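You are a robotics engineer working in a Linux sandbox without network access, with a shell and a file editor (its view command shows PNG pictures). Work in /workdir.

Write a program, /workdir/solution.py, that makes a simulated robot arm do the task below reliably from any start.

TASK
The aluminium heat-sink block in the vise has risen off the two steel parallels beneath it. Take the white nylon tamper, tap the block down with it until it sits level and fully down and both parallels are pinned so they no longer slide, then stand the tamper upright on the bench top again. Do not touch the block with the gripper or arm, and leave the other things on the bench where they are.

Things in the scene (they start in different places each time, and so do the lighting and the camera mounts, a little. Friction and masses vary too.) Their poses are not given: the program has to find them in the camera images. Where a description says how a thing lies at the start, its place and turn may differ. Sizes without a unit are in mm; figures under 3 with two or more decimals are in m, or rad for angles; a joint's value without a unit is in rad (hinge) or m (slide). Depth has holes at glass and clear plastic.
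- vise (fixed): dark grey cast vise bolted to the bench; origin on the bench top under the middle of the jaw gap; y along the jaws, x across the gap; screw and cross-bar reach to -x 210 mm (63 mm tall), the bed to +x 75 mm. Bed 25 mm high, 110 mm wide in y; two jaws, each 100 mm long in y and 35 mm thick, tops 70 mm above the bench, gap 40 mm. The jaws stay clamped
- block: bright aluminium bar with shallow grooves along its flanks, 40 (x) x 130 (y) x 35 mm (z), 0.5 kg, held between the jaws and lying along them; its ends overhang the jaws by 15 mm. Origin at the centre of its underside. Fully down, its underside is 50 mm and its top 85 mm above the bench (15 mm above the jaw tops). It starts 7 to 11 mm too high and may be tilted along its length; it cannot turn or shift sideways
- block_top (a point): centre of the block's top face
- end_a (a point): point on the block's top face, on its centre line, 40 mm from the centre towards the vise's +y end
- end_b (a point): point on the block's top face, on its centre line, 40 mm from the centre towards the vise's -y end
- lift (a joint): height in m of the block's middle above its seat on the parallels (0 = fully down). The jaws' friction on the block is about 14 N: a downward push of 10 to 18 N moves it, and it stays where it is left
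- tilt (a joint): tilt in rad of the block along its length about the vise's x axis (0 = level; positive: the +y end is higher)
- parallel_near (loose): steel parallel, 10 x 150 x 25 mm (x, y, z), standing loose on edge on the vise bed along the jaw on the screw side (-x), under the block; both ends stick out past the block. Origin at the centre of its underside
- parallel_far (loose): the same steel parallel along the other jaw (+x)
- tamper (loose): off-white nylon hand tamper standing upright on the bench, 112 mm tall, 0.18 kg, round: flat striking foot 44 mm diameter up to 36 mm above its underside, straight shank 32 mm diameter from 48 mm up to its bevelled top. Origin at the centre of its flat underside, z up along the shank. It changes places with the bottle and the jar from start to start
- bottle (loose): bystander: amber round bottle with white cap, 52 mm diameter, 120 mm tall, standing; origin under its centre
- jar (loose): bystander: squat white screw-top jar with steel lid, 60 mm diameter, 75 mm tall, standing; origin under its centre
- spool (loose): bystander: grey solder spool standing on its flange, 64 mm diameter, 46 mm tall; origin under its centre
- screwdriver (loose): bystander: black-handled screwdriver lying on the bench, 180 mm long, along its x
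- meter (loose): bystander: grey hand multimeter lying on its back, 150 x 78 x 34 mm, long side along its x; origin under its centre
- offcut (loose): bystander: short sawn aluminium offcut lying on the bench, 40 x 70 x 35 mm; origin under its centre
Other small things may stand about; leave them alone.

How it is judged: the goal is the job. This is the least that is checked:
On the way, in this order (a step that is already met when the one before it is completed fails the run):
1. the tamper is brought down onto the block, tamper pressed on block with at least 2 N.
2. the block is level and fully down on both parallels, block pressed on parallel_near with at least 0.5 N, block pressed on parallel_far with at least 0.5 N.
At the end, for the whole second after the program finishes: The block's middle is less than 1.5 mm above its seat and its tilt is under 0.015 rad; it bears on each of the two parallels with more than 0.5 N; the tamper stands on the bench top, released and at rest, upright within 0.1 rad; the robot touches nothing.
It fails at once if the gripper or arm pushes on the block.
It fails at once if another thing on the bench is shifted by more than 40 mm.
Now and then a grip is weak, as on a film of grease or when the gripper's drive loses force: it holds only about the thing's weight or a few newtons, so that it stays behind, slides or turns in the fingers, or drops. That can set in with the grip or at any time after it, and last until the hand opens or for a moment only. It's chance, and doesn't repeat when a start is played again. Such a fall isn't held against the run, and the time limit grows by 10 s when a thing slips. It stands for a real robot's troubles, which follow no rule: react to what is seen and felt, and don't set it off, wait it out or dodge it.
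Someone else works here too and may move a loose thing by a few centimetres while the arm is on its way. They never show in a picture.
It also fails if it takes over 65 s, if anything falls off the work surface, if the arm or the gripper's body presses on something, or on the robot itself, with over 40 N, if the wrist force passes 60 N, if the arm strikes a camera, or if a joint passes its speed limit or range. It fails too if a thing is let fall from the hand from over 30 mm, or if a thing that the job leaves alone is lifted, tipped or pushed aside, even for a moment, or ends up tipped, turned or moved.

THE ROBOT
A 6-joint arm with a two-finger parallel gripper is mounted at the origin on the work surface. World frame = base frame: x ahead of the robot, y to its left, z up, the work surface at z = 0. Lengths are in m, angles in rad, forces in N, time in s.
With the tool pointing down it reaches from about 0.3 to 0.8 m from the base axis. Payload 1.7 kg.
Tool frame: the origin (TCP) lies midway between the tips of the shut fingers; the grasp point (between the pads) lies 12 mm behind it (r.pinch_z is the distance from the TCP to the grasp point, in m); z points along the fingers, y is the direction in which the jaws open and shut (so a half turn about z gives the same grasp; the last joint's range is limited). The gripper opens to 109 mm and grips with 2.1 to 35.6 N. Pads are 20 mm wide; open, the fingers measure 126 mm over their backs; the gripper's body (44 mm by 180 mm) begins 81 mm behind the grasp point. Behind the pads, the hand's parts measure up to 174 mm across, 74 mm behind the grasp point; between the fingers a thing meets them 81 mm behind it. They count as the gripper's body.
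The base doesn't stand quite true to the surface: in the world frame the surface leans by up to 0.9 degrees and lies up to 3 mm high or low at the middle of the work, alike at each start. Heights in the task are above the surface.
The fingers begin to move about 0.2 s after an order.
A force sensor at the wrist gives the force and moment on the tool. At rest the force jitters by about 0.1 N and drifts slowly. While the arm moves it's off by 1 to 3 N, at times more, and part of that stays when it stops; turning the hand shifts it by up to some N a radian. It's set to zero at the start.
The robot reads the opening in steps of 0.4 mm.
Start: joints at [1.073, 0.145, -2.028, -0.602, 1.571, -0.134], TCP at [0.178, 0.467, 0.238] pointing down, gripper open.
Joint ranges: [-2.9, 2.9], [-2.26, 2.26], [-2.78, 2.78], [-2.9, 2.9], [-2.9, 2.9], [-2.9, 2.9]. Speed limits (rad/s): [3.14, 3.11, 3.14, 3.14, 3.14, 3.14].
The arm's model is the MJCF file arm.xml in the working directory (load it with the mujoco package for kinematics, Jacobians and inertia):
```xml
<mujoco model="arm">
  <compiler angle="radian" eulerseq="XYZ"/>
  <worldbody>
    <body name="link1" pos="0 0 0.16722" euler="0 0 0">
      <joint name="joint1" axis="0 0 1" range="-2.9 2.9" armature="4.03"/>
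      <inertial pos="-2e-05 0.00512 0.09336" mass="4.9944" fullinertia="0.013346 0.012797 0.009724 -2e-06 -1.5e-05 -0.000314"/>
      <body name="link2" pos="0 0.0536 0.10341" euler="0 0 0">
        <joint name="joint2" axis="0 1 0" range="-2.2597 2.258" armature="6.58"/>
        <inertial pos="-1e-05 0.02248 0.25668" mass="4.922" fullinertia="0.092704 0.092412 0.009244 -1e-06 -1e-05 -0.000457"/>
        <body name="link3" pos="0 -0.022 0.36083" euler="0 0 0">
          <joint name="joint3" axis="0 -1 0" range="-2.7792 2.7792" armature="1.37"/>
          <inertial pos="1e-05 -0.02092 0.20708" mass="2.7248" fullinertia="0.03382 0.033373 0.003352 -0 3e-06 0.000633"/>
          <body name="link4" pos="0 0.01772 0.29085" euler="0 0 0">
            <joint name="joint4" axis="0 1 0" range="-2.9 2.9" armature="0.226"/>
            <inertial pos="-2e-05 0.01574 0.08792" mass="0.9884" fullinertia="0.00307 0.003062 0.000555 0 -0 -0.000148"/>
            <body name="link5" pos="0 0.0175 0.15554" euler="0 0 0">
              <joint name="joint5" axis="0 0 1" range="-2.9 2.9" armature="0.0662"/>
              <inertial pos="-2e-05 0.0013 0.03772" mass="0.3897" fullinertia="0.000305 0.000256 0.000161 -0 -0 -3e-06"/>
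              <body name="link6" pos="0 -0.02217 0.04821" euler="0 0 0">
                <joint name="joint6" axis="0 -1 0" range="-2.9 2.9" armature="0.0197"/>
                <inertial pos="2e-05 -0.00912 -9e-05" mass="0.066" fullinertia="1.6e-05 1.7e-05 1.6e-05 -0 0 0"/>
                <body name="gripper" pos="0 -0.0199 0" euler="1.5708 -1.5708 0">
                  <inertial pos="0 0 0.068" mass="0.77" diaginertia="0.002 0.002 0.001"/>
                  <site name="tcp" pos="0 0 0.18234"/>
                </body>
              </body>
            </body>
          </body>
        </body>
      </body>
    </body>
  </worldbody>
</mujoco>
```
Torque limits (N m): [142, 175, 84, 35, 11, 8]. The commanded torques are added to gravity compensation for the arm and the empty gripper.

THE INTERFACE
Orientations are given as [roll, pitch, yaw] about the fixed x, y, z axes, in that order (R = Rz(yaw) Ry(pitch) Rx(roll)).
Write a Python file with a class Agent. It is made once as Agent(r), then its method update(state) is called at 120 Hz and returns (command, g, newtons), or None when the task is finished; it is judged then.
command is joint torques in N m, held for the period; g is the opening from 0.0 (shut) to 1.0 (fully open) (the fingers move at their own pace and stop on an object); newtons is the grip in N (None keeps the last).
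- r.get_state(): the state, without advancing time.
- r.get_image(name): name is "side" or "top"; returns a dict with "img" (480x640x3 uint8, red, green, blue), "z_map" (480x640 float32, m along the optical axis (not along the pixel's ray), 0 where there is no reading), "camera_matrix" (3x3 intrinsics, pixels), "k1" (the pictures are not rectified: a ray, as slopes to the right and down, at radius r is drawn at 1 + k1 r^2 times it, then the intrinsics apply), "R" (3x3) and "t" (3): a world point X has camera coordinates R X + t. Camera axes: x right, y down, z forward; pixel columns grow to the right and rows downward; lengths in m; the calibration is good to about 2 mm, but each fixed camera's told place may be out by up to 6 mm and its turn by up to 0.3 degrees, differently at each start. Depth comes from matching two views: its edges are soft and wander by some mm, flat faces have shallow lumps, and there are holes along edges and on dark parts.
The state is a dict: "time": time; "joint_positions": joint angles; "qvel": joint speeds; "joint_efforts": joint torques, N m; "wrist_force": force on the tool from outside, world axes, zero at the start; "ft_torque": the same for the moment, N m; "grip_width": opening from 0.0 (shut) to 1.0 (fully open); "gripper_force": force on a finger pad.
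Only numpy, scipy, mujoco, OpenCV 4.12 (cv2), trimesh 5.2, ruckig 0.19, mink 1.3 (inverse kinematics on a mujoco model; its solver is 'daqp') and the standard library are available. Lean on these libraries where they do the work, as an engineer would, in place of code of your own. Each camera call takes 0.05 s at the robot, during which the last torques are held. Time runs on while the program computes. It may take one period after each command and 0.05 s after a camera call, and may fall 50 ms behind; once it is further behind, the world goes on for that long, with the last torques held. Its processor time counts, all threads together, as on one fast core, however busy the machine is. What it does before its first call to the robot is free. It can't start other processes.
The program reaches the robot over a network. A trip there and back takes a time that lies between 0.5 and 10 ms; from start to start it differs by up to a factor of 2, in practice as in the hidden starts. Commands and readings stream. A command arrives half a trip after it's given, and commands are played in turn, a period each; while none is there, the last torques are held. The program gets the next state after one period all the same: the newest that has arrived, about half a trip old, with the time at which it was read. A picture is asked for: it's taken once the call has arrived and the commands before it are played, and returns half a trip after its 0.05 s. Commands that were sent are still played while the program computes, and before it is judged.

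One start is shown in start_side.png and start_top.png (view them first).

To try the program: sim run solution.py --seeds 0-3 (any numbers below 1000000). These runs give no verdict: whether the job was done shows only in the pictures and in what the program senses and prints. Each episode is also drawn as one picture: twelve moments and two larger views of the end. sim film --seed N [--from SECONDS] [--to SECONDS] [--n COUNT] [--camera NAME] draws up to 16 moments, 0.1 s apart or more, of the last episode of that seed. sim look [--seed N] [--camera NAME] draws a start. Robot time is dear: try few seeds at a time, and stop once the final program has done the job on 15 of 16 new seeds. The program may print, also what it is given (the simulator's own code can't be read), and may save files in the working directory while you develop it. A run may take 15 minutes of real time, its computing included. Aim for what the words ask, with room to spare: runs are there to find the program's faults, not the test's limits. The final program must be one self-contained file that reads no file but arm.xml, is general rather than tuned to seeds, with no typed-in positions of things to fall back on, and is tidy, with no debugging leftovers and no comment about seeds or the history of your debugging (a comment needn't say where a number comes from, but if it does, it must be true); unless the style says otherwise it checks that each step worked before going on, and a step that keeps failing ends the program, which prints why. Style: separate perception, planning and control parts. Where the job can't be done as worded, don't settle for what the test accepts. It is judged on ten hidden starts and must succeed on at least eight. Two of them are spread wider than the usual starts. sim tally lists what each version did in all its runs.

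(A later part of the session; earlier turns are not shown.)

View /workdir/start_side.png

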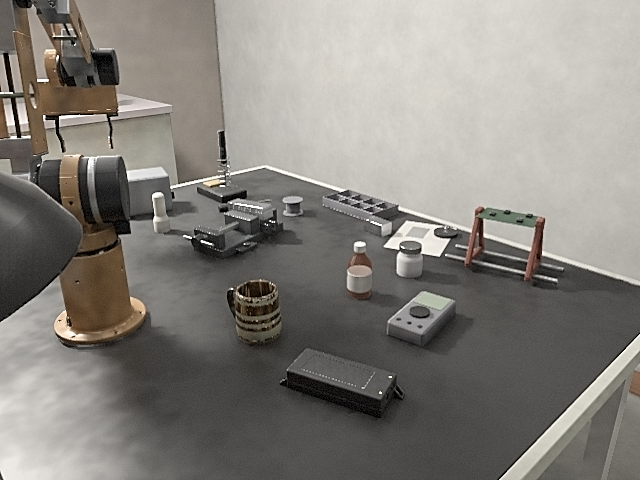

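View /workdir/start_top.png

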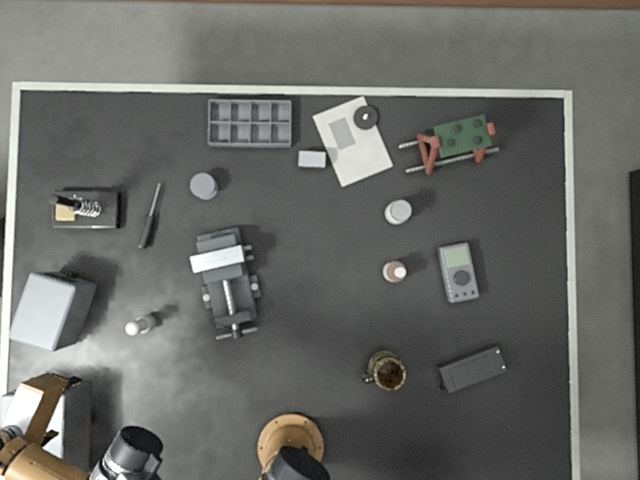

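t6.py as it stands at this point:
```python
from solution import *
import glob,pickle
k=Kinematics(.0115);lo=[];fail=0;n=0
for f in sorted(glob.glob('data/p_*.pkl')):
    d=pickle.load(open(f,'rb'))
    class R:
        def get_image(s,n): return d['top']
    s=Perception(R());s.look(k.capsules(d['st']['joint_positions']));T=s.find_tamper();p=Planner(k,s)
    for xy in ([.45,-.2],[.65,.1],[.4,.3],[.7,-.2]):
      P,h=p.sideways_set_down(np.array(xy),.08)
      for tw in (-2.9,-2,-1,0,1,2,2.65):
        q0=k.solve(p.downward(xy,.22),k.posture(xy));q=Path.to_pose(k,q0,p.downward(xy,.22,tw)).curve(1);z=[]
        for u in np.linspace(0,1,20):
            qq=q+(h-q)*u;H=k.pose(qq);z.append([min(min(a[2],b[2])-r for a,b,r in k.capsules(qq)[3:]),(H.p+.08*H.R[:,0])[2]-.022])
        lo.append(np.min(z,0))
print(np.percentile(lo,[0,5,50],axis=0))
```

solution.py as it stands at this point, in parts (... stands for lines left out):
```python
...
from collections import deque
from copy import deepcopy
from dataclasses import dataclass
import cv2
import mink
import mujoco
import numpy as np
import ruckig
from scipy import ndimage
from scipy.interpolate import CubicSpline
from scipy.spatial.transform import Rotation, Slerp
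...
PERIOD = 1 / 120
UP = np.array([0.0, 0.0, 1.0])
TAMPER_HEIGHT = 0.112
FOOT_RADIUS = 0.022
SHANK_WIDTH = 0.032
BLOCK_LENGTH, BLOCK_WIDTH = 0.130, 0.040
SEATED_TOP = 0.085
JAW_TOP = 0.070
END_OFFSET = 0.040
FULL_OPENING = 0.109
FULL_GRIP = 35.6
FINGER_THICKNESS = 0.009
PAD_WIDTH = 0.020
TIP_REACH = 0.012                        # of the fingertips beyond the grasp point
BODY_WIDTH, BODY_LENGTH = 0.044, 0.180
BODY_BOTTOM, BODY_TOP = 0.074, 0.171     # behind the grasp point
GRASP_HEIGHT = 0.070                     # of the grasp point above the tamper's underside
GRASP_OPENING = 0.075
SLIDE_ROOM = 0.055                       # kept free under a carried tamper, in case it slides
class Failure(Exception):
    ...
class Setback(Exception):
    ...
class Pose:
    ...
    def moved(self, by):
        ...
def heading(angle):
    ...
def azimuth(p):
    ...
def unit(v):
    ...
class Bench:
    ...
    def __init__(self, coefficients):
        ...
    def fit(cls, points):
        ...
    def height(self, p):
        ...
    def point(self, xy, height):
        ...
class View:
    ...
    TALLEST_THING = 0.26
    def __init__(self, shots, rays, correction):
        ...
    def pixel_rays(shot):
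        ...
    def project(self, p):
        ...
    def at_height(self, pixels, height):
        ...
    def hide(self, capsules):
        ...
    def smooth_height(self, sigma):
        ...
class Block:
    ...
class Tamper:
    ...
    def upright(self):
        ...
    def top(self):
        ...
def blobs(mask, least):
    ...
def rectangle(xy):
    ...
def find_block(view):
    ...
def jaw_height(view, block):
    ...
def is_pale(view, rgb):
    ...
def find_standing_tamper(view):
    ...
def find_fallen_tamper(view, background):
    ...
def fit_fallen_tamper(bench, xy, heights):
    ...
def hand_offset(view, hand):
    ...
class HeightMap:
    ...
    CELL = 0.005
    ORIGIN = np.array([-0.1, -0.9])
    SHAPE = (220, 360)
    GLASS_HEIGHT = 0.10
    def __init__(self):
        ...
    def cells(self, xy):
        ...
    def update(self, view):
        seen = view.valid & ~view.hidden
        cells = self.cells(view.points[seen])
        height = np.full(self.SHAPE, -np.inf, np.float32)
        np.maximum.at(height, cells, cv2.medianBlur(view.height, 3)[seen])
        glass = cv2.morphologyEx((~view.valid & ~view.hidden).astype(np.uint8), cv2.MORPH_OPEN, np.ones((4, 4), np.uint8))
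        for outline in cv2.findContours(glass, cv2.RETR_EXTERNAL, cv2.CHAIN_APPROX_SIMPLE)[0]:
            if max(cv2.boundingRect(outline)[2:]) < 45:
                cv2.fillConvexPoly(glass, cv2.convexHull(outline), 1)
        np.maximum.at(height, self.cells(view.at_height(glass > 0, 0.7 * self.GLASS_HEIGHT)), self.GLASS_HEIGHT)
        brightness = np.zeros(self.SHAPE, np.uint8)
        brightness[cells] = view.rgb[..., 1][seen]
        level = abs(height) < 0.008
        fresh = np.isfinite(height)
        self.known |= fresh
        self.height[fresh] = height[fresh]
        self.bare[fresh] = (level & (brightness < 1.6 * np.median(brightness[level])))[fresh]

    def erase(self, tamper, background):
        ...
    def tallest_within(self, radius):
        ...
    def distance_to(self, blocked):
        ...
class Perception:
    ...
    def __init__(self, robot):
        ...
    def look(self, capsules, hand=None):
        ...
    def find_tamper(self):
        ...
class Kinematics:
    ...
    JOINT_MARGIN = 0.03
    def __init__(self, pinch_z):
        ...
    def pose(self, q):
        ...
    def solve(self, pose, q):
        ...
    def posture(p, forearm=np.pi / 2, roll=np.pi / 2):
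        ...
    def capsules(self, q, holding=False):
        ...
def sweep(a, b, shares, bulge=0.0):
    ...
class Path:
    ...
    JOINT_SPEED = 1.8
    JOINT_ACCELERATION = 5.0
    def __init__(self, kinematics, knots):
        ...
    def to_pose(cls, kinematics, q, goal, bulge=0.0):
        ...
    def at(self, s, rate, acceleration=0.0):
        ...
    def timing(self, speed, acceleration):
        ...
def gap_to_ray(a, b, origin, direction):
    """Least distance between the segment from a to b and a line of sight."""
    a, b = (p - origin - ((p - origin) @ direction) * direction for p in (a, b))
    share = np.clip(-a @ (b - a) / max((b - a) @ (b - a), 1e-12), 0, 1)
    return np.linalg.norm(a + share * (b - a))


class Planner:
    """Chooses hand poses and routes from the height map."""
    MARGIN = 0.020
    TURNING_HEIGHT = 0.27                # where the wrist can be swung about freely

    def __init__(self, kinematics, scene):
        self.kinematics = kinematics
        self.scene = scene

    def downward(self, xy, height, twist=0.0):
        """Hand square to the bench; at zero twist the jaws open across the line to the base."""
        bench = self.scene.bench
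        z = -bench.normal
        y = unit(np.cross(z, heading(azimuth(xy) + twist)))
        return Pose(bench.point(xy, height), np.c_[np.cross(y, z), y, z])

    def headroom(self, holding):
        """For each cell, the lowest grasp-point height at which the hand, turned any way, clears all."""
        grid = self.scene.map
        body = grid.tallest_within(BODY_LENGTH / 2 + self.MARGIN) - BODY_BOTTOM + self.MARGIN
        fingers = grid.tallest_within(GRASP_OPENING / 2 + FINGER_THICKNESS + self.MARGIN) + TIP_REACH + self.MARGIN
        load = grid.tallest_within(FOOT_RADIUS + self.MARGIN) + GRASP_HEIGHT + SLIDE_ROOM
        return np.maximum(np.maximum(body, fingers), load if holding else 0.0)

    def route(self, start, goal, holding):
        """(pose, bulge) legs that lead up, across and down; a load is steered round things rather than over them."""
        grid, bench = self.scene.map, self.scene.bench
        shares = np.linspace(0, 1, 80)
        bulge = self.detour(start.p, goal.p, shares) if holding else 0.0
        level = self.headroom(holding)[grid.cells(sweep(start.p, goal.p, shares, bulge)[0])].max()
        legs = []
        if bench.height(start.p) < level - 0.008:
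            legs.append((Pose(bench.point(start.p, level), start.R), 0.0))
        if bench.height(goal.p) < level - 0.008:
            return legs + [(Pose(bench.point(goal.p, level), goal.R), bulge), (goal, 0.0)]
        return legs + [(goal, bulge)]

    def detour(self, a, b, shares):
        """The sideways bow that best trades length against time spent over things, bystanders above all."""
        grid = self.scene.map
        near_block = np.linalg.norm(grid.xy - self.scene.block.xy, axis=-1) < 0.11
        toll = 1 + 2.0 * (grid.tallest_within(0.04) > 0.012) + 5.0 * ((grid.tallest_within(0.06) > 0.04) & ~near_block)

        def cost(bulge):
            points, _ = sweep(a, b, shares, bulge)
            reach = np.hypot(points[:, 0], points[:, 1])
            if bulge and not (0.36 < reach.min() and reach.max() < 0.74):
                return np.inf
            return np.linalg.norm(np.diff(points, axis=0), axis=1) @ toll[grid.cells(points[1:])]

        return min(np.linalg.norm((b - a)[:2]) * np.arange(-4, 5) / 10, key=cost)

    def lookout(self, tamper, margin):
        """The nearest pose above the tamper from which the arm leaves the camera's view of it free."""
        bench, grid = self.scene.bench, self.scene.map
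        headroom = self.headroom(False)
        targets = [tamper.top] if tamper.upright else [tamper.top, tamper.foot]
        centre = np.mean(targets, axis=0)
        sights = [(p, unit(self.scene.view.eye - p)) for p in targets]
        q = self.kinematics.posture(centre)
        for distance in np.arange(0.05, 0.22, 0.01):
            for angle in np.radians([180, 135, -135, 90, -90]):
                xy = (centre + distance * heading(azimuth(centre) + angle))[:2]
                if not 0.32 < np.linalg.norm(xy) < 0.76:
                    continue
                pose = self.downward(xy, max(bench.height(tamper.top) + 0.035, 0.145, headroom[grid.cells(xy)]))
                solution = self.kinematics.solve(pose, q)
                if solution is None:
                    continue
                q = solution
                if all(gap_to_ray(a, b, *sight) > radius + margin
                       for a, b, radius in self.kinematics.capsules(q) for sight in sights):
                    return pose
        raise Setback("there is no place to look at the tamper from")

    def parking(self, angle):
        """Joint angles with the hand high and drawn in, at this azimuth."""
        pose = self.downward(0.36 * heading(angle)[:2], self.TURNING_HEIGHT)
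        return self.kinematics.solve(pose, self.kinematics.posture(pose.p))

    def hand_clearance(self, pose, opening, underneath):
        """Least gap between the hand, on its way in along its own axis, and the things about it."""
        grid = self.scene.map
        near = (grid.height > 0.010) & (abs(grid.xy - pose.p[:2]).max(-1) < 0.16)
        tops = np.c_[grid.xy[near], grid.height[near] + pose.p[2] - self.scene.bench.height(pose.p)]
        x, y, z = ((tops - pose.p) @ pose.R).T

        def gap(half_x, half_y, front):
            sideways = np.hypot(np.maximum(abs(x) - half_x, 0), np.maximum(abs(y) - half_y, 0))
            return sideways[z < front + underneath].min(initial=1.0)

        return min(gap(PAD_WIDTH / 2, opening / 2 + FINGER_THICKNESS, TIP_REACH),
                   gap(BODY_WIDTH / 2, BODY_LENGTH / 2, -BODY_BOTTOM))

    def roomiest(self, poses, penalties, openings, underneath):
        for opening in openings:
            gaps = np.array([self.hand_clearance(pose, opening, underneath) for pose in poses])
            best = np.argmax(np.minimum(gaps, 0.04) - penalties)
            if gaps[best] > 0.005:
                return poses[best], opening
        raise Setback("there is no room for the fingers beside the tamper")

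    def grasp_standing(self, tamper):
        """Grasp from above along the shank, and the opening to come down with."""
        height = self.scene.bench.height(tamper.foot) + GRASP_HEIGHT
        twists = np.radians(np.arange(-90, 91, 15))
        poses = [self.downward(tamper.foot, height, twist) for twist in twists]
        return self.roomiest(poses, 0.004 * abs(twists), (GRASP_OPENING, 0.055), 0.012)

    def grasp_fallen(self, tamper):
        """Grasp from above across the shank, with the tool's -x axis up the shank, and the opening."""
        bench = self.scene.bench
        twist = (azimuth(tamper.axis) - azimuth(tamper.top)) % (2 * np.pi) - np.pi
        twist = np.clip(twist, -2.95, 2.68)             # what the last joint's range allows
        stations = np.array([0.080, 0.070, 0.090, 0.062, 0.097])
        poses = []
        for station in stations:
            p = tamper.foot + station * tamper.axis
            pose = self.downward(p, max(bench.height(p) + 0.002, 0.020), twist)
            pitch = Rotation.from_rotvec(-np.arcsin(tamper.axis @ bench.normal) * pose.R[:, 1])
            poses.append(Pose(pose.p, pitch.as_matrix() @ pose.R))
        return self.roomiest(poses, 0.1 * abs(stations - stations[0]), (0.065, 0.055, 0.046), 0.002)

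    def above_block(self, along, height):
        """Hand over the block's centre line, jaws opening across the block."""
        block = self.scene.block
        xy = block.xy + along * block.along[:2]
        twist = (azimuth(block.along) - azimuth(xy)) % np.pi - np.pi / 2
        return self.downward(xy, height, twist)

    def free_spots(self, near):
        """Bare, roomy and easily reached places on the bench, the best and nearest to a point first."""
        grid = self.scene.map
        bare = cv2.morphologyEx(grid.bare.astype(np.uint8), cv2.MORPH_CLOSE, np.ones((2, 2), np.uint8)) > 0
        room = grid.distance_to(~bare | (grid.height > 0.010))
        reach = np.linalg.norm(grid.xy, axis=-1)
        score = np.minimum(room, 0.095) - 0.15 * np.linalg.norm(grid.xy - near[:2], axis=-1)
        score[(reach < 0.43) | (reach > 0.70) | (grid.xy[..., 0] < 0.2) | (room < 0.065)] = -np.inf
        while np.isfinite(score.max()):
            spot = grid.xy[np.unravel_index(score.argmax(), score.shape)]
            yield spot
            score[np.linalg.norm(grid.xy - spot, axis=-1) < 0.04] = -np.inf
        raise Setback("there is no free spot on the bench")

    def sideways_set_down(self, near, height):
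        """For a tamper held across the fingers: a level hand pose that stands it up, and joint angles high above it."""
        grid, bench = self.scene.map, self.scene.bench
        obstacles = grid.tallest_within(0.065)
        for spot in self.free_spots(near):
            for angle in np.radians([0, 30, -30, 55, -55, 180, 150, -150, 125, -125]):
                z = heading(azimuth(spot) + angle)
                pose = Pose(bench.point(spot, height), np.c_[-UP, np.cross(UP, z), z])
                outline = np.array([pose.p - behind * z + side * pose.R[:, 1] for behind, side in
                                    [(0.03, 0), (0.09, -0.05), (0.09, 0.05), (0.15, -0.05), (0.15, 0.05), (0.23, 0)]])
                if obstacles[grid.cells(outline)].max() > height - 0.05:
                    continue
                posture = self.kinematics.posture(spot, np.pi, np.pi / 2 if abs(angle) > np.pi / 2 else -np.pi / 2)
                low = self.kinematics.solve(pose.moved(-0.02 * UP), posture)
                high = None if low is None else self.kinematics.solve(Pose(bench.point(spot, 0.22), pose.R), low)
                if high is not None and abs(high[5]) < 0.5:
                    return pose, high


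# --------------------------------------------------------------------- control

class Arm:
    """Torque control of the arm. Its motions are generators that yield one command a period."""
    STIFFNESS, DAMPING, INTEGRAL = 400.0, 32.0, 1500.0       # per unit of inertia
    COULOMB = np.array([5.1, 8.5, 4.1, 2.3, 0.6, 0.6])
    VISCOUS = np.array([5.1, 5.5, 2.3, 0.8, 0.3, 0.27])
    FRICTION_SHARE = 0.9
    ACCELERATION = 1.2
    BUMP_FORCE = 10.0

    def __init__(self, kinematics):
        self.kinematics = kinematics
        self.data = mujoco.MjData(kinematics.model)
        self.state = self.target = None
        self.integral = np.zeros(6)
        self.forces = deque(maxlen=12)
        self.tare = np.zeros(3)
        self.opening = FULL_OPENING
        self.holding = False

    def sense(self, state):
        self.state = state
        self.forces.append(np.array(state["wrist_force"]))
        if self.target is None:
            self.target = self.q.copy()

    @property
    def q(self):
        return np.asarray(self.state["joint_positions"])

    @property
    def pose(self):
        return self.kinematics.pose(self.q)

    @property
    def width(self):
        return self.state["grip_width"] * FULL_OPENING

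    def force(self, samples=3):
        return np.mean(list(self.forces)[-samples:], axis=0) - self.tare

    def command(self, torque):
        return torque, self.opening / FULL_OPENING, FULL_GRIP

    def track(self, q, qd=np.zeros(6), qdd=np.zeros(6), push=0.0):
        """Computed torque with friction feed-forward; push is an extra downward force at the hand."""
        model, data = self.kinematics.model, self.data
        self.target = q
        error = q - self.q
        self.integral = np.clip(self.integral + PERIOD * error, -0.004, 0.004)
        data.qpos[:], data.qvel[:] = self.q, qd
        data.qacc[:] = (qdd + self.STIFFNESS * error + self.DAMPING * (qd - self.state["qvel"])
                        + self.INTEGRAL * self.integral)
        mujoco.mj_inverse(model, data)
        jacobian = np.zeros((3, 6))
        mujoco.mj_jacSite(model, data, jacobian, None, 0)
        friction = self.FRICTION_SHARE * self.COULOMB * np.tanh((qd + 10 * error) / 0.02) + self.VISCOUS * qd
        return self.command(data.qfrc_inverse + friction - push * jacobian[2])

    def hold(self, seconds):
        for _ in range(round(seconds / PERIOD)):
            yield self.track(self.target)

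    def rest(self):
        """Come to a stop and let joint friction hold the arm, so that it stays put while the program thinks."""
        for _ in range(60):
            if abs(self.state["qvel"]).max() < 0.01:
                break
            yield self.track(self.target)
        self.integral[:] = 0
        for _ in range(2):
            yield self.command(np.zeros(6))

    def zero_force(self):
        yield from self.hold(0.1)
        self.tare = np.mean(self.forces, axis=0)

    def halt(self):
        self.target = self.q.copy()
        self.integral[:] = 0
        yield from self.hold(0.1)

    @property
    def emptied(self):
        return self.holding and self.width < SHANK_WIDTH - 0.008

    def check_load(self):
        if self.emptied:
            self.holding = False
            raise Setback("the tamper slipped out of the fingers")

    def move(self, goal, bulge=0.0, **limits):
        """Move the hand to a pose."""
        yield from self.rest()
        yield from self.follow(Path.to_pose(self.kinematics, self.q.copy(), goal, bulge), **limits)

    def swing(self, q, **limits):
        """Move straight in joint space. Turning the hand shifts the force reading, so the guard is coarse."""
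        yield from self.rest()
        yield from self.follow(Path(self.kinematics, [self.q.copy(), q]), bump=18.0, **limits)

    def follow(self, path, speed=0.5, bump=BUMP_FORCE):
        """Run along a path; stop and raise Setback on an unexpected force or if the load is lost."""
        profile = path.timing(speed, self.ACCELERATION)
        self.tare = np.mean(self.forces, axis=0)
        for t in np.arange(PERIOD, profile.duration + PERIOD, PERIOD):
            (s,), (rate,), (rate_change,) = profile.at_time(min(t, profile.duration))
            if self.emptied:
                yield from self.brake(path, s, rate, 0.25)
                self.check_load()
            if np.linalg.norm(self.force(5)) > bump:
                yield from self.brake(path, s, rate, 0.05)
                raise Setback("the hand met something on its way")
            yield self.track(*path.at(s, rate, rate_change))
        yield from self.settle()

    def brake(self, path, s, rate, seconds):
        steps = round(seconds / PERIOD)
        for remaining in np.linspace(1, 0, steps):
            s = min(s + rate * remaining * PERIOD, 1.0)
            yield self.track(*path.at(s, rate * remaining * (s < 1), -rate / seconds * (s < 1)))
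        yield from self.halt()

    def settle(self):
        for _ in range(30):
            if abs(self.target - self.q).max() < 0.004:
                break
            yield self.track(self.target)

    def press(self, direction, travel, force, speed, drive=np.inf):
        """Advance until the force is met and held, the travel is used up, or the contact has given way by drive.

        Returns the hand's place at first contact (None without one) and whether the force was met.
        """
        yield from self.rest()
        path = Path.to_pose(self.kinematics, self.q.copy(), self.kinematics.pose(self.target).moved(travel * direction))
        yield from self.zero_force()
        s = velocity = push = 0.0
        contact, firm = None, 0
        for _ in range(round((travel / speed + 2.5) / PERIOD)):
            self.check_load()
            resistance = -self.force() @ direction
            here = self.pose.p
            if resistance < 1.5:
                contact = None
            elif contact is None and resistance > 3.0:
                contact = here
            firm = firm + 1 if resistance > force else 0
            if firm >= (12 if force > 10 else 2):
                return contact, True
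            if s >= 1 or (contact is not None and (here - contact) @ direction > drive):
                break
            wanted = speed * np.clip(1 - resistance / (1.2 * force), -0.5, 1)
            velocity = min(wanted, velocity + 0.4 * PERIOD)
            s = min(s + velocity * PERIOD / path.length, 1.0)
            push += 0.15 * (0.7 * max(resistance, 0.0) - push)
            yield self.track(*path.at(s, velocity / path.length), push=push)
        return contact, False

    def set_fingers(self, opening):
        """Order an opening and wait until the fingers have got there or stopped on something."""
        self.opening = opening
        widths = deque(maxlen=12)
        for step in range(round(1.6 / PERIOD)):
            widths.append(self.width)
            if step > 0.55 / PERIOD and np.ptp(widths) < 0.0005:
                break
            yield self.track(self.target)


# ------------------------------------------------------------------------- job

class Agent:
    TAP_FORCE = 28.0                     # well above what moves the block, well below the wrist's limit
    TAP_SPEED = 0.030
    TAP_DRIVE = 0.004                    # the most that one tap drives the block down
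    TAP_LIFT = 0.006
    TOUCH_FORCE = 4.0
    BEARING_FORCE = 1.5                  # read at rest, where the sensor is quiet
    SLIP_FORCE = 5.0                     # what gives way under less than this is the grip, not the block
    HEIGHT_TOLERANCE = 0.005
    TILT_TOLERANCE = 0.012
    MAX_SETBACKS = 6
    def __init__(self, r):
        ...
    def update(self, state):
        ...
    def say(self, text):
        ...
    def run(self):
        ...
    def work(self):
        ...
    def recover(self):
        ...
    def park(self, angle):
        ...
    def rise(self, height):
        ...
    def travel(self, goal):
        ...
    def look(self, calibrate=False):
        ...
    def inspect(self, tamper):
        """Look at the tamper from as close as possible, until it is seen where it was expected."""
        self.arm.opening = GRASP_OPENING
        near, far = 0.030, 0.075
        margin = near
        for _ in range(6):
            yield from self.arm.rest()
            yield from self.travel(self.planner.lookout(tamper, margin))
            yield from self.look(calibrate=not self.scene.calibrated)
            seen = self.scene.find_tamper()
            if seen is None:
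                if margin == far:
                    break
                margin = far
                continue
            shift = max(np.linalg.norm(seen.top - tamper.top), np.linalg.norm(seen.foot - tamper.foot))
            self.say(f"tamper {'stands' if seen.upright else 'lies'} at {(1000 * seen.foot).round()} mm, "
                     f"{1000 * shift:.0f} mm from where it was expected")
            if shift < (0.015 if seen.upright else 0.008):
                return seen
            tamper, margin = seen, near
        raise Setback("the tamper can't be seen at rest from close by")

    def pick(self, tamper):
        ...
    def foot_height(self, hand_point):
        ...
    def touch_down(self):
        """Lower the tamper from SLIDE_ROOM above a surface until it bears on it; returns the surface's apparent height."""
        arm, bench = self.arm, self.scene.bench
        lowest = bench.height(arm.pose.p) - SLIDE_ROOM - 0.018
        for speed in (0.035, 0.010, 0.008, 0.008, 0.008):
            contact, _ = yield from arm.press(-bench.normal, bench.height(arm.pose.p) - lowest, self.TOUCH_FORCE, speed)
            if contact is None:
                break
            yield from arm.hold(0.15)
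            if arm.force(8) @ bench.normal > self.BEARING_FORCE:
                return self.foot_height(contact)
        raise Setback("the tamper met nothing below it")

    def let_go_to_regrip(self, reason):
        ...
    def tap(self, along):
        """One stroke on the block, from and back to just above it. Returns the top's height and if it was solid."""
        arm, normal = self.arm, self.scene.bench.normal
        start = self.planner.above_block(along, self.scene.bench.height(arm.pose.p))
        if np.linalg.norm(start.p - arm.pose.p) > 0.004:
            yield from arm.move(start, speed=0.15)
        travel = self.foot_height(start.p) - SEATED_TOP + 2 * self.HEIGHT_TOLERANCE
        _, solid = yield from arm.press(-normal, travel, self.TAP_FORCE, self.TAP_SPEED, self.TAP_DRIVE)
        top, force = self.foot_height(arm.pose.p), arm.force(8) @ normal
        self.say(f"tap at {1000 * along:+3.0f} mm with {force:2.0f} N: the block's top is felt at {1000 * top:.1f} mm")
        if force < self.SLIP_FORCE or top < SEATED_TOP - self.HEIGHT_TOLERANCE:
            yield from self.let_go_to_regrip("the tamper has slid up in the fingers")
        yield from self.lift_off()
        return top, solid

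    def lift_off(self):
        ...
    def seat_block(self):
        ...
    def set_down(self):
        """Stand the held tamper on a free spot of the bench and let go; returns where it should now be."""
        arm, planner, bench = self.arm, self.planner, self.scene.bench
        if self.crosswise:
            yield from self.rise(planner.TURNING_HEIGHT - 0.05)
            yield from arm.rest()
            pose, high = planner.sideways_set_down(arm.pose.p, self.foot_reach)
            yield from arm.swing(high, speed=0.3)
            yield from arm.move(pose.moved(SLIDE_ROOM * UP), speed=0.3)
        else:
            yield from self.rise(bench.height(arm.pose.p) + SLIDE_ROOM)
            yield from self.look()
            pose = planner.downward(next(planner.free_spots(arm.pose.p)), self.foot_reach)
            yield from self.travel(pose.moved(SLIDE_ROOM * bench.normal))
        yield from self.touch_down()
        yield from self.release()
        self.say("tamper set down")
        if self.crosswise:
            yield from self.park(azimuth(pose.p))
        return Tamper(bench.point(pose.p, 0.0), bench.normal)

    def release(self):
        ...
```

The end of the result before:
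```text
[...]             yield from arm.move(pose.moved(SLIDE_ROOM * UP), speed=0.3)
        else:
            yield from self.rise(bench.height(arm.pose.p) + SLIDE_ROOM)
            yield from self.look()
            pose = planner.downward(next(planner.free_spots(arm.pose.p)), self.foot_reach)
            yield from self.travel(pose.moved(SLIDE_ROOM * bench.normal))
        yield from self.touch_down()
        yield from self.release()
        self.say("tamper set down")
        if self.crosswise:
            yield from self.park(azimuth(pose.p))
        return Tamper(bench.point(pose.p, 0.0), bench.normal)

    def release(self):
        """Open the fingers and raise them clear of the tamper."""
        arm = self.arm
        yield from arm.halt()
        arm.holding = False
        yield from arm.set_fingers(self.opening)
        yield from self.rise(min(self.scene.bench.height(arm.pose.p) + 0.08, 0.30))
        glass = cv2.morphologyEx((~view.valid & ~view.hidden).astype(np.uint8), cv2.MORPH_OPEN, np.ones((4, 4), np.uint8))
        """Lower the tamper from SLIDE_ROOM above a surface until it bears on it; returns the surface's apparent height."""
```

```bash
cd /workdir; python - <<'E'
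s=open('solution.py').read()
def rep(a,b):
    global s
    assert s.count(a)==1,(s.count(a),a)
    s=s.replace(a,b)
rep("yield from self.rise(planner.TURNING_HEIGHT - 0.05)","yield from self.rise(planner.TURNING_HEIGHT)")
rep("""                high = None if low is None else self.kinematics.solve(Pose(bench.point(spot, 0.22), pose.R), low)
""","""                if low is None:
                    continue
                high = self.kinematics.solve(Pose(bench.point(spot, self.TURNING_HEIGHT), pose.R), low)
""")
rep("""        glass = cv2.morphologyEx((~view.valid & ~view.hidden).astype(np.uint8), cv2.MORPH_OPEN, np.ones((4, 4), np.uint8))
""","""        holes = (~view.valid & ~view.hidden).astype(np.uint8)
        glass = cv2.morphologyEx(holes, cv2.MORPH_OPEN, np.ones((4, 4), np.uint8))
""")
rep("Lower the tamper from SLIDE_ROOM above a surface until it bears on it; returns the surface's apparent height.","Lower the tamper from SLIDE_ROOM above a surface until it bears on it; returns the height felt.")
rep("force, speed, drive=np.inf):","force, speed, dwell=2 * PERIOD, drive=np.inf):")
rep("Advance until the force is met and held, the travel is used up, or the contact has given way by drive.","Advance until the force has held for dwell, the travel is used up, or the contact has given way by drive.")
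rep("if firm >= (12 if force > 10 else 2):","if firm >= round(dwell / PERIOD):")
rep("self.TAP_SPEED, self.TAP_DRIVE)","self.TAP_SPEED, self.TAP_DWELL, self.TAP_DRIVE)")
rep("    TAP_SPEED = 0.030\n","    TAP_SPEED = 0.030\n    TAP_DWELL = 0.1\n")
rep('''f"tamper {'stands' if seen.upright else 'lies'} at {(1000 * seen.foot).round()} mm, "''','''f"tamper {'stands' if seen.upright else 'lies'} at {(1000 * seen.foot).round().astype(int)} mm, "''')
rep("""    def roomiest(self, poses, penalties, openings, underneath):
""","""    def roomiest(self, poses, penalties, openings, underneath):
        \"\"\"The pose with most room, at the widest opening that fits; underneath is the gap kept below the hand.\"\"\"
""")
open('solution.py','w').write(s)
E
sed -i 's/xy,\.22/xy,.27/g' t6.py; python t6.py; awk 'length>120' solution.py; sim run solution.py --seeds 100-107 | grep -v "drawn"
```

```text
[[0.17960183 0.15355846]
 [0.18469213 0.16003796]
 [0.21203765 0.16786997]]
seed 100: ran (25.63 s, 0.05 s of it while the program computed)
  peaks (forces smoothed over 0.04 s; joint_speed as a share of its limit): {'wrist_N': 31.04, 'joint_speed': 0.37}
  printed:
      2.4 s  tamper stands at [ 635 -248    3] mm, 8 mm from where it was expected
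      4.9 s  tamper gripped
     10.7 s  tap at  +0 mm with 10 N: the block's top is felt at 90.8 mm
     11.6 s  tap at  +0 mm with 10 N: the block's top is felt at 86.2 mm
     12.5 s  tap at  +0 mm with 32 N: the block's top is felt at 85.4 mm
     13.9 s  tap at +40 mm with 31 N: the block's top is felt at 85.5 mm
     15.5 s  tap at -40 mm with 32 N: the block's top is felt at 85.3 mm
     16.9 s  tap at  +0 mm with 31 N: the block's top is felt at 85.4 mm
     17.2 s  block seated: top at 85.4 mm, tilt 0.002 rad
     23.4 s  tamper set down
     24.2 s  tamper stands at [546 -77   2] mm, 6 mm from where it was expected
     24.2 s  done: the block is seated and the tamper stands on the bench
seed 101: ran (25.45 s)
  peaks (forces smoothed over 0.04 s; joint_speed as a share of its limit): {'wrist_N': 32.34, 'joint_speed': 0.4}
  printed:
      2.4 s  tamper stands at [ 472 -209    2] mm, 3 mm from where it was expected
      4.8 s  tamper gripped
     10.0 s  tap at  +0 mm with 10 N: the block's top is felt at 91.1 mm
     10.9 s  tap at  +0 mm with 14 N: the block's top is felt at 86.4 mm
     11.9 s  tap at  +0 mm with 34 N: the block's top is felt at 85.1 mm
     13.3 s  tap at +40 mm with 33 N: the block's top is felt at 85.2 mm
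     15.0 s  tap at -40 mm with 31 N: the block's top is felt at 85.1 mm
     16.4 s  tap at  +0 mm with 34 N: the block's top is felt at 85.1 mm
     16.7 s  block seated: top at 85.1 mm, tilt 0.001 rad
     23.3 s  tamper set down
     24.0 s  tamper stands at [497 -60   1] mm, 3 mm from where it was expected
     24.0 s  done: the block is seated and the tamper stands on the bench
seed 102: ran (24.65 s)
  peaks (forces smoothed over 0.04 s; joint_speed as a share of its limit): {'wrist_N': 32.76, 'joint_speed': 0.31}; upsets: ['tamper was moved 26 mm at 0.8 s']
  printed:
      1.3 s  tamper stands at [436 364   1] mm, 31 mm from where it was expected
      2.0 s  tamper stands at [436 363   1] mm, 1 mm from where it was expected
      4.5 s  tamper gripped
      9.4 s  tap at  +0 mm with 10 N: the block's top is felt at 90.9 mm
     10.3 s  tap at  +0 mm with 10 N: the block's top is felt at 86.2 mm
     11.2 s  tap at  +0 mm with 31 N: the block's top is felt at 85.0 mm
     12.7 s  tap at +40 mm with 34 N: the block's top is felt at 84.9 mm
     14.4 s  tap at -40 mm with 33 N: the block's top is felt at 85.0 mm
     15.8 s  tap at  +0 mm with 34 N: the block's top is felt at 85.0 mm
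     16.1 s  block seated: top at 85.0 mm, tilt 0.001 rad
     22.4 s  tamper set down
     23.2 s  tamper stands at [562  72   2] mm, 4 mm from where it was expected
     23.2 s  done: the block is seated and the tamper stands on the bench
seed 103: ran (26.57 s)
  peaks (forces smoothed over 0.04 s; joint_speed as a share of its limit): {'wrist_N': 32.91, 'joint_speed': 0.58}; upsets: ['tamper was moved 18 mm at 0.7 s']
  printed:
      1.3 s  tamper stands at [432 435  -1] mm, 20 mm from where it was expected
      1.9 s  tamper stands at [432 435  -1] mm, 1 mm from where it was expected
      5.0 s  tamper gripped
     11.1 s  tap at  +0 mm with 10 N: the block's top is felt at 92.3 mm
     12.0 s  tap at  +0 mm with 14 N: the block's top is felt at 87.7 mm
     12.9 s  tap at  +0 mm with 34 N: the block's top is felt at 86.8 mm
     14.4 s  tap at +40 mm with 34 N: the block's top is felt at 86.6 mm
     16.1 s  tap at -40 mm with 34 N: the block's top is felt at 86.9 mm
     17.5 s  tap at  +0 mm with 34 N: the block's top is felt at 86.7 mm
     17.8 s  block seated: top at 86.7 mm, tilt 0.003 rad
     24.4 s  tamper set down
     25.1 s  tamper stands at [480  95  -1] mm, 4 mm from where it was expected
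     25.1 s  done: the block is seated and the tamper stands on the bench
seed 104: ran (26.02 s)
  peaks (forces smoothed over 0.04 s; joint_speed as a share of its limit): {'wrist_N': 33.69, 'joint_speed': 0.38}
  printed:
      2.3 s  tamper stands at [ 524 -265    2] mm, 4 mm from where it was expected
      4.8 s  tamper gripped
     10.4 s  tap at  +0 mm with 10 N: the block's top is felt at 91.5 mm
     11.4 s  tap at  +0 mm with 14 N: the block's top is felt at 86.8 mm
     12.4 s  tap at  +0 mm with 34 N: the block's top is felt at 85.2 mm
     13.8 s  tap at +40 mm with 34 N: the block's top is felt at 85.2 mm
     15.5 s  tap at -40 mm with 34 N: the block's top is felt at 85.1 mm
     17.0 s  tap at  +0 mm with 35 N: the block's top is felt at 85.1 mm
     17.2 s  block seated: top at 85.1 mm, tilt 0.001 rad
     23.8 s  tamper set down
     24.5 s  tamper stands at [603  42   1] mm, 1 mm from where it was expected
     24.5 s  done: the block is seated and the tamper stands on the bench
seed 105: ran (26.12 s)
  peaks (forces smoothed over 0.04 s; joint_speed as a share of its limit): {'wrist_N': 32.86, 'joint_speed': 0.43}; upsets: ['tamper was moved 29 mm at 1.8 s']
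  printed:
      2.5 s  tamper stands at [ 671 -215    1] mm, 22 mm from where it was expected
      3.7 s  tamper stands at [ 671 -216    1] mm, 1 mm from where it was expected
      6.2 s  tamper gripped
     11.6 s  tap at  +0 mm with 10 N: the block's top is felt at 88.1 mm
     12.7 s  tap at  +0 mm with 33 N: the block's top is felt at 84.0 mm
     14.1 s  tap at +40 mm with 34 N: the block's top is felt at 83.8 mm
     15.8 s  tap at -40 mm with 34 N: the block's top is felt at 84.1 mm
     17.2 s  tap at  +0 mm with 34 N: the block's top is felt at 84.0 mm
     17.5 s  block seated: top at 84.0 mm, tilt 0.004 rad
     23.9 s  tamper set down
     24.7 s  tamper stands at [ 590 -156    1] mm, 3 mm from where it was expected
     24.7 s  done: the block is seated and the tamper stands on the bench
seed 106: ran (25.12 s)
  peaks (forces smoothed over 0.04 s; joint_speed as a share of its limit): {'wrist_N': 33.19, 'joint_speed': 0.38}
  printed:
      1.5 s  tamper stands at [455 254   0] mm, 5 mm from where it was expected
      4.0 s  tamper gripped
      9.6 s  tap at  +0 mm with 10 N: the block's top is felt at 95.9 mm
     10.4 s  tap at  +0 mm with 10 N: the block's top is felt at 91.2 mm
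     11.5 s  tap at  +0 mm with 33 N: the block's top is felt at 88.3 mm
     12.9 s  tap at +40 mm with 35 N: the block's top is felt at 88.2 mm
     14.6 s  tap at -40 mm with 34 N: the block's top is felt at 88.3 mm
     16.0 s  tap at  +0 mm with 35 N: the block's top is felt at 88.3 mm
     16.3 s  block seated: top at 88.3 mm, tilt 0.000 rad
     22.9 s  tamper set down
     23.6 s  tamper stands at [497  46   1] mm, 2 mm from where it was expected
     23.6 s  done: the block is seated and the tamper stands on the bench
seed 107: ran (23.5 s)
  peaks (forces smoothed over 0.04 s; joint_speed as a share of its limit): {'wrist_N': 31.55, 'joint_speed': 0.39}
  printed:
      1.4 s  tamper stands at [361 319  -2] mm, 10 mm from where it was expected
      3.9 s  tamper gripped
      9.2 s  tap at  +0 mm with 10 N: the block's top is felt at 87.4 mm
     10.2 s  tap at  +0 mm with 31 N: the block's top is felt at 83.6 mm
     11.6 s  tap at +40 mm with 32 N: the block's top is felt at 83.8 mm
     13.2 s  tap at -40 mm with 32 N: the block's top is felt at 83.4 mm
     14.6 s  tap at  +0 mm with 32 N: the block's top is felt at 83.6 mm
     14.9 s  block seated: top at 83.6 mm, tilt 0.006 rad
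     21.3 s  tamper set down
     22.0 s  tamper stands at [575  11   3] mm, 3 mm from where it was expected
     22.0 s  done: the block is seated and the tamper stands on the bench
8 run
```

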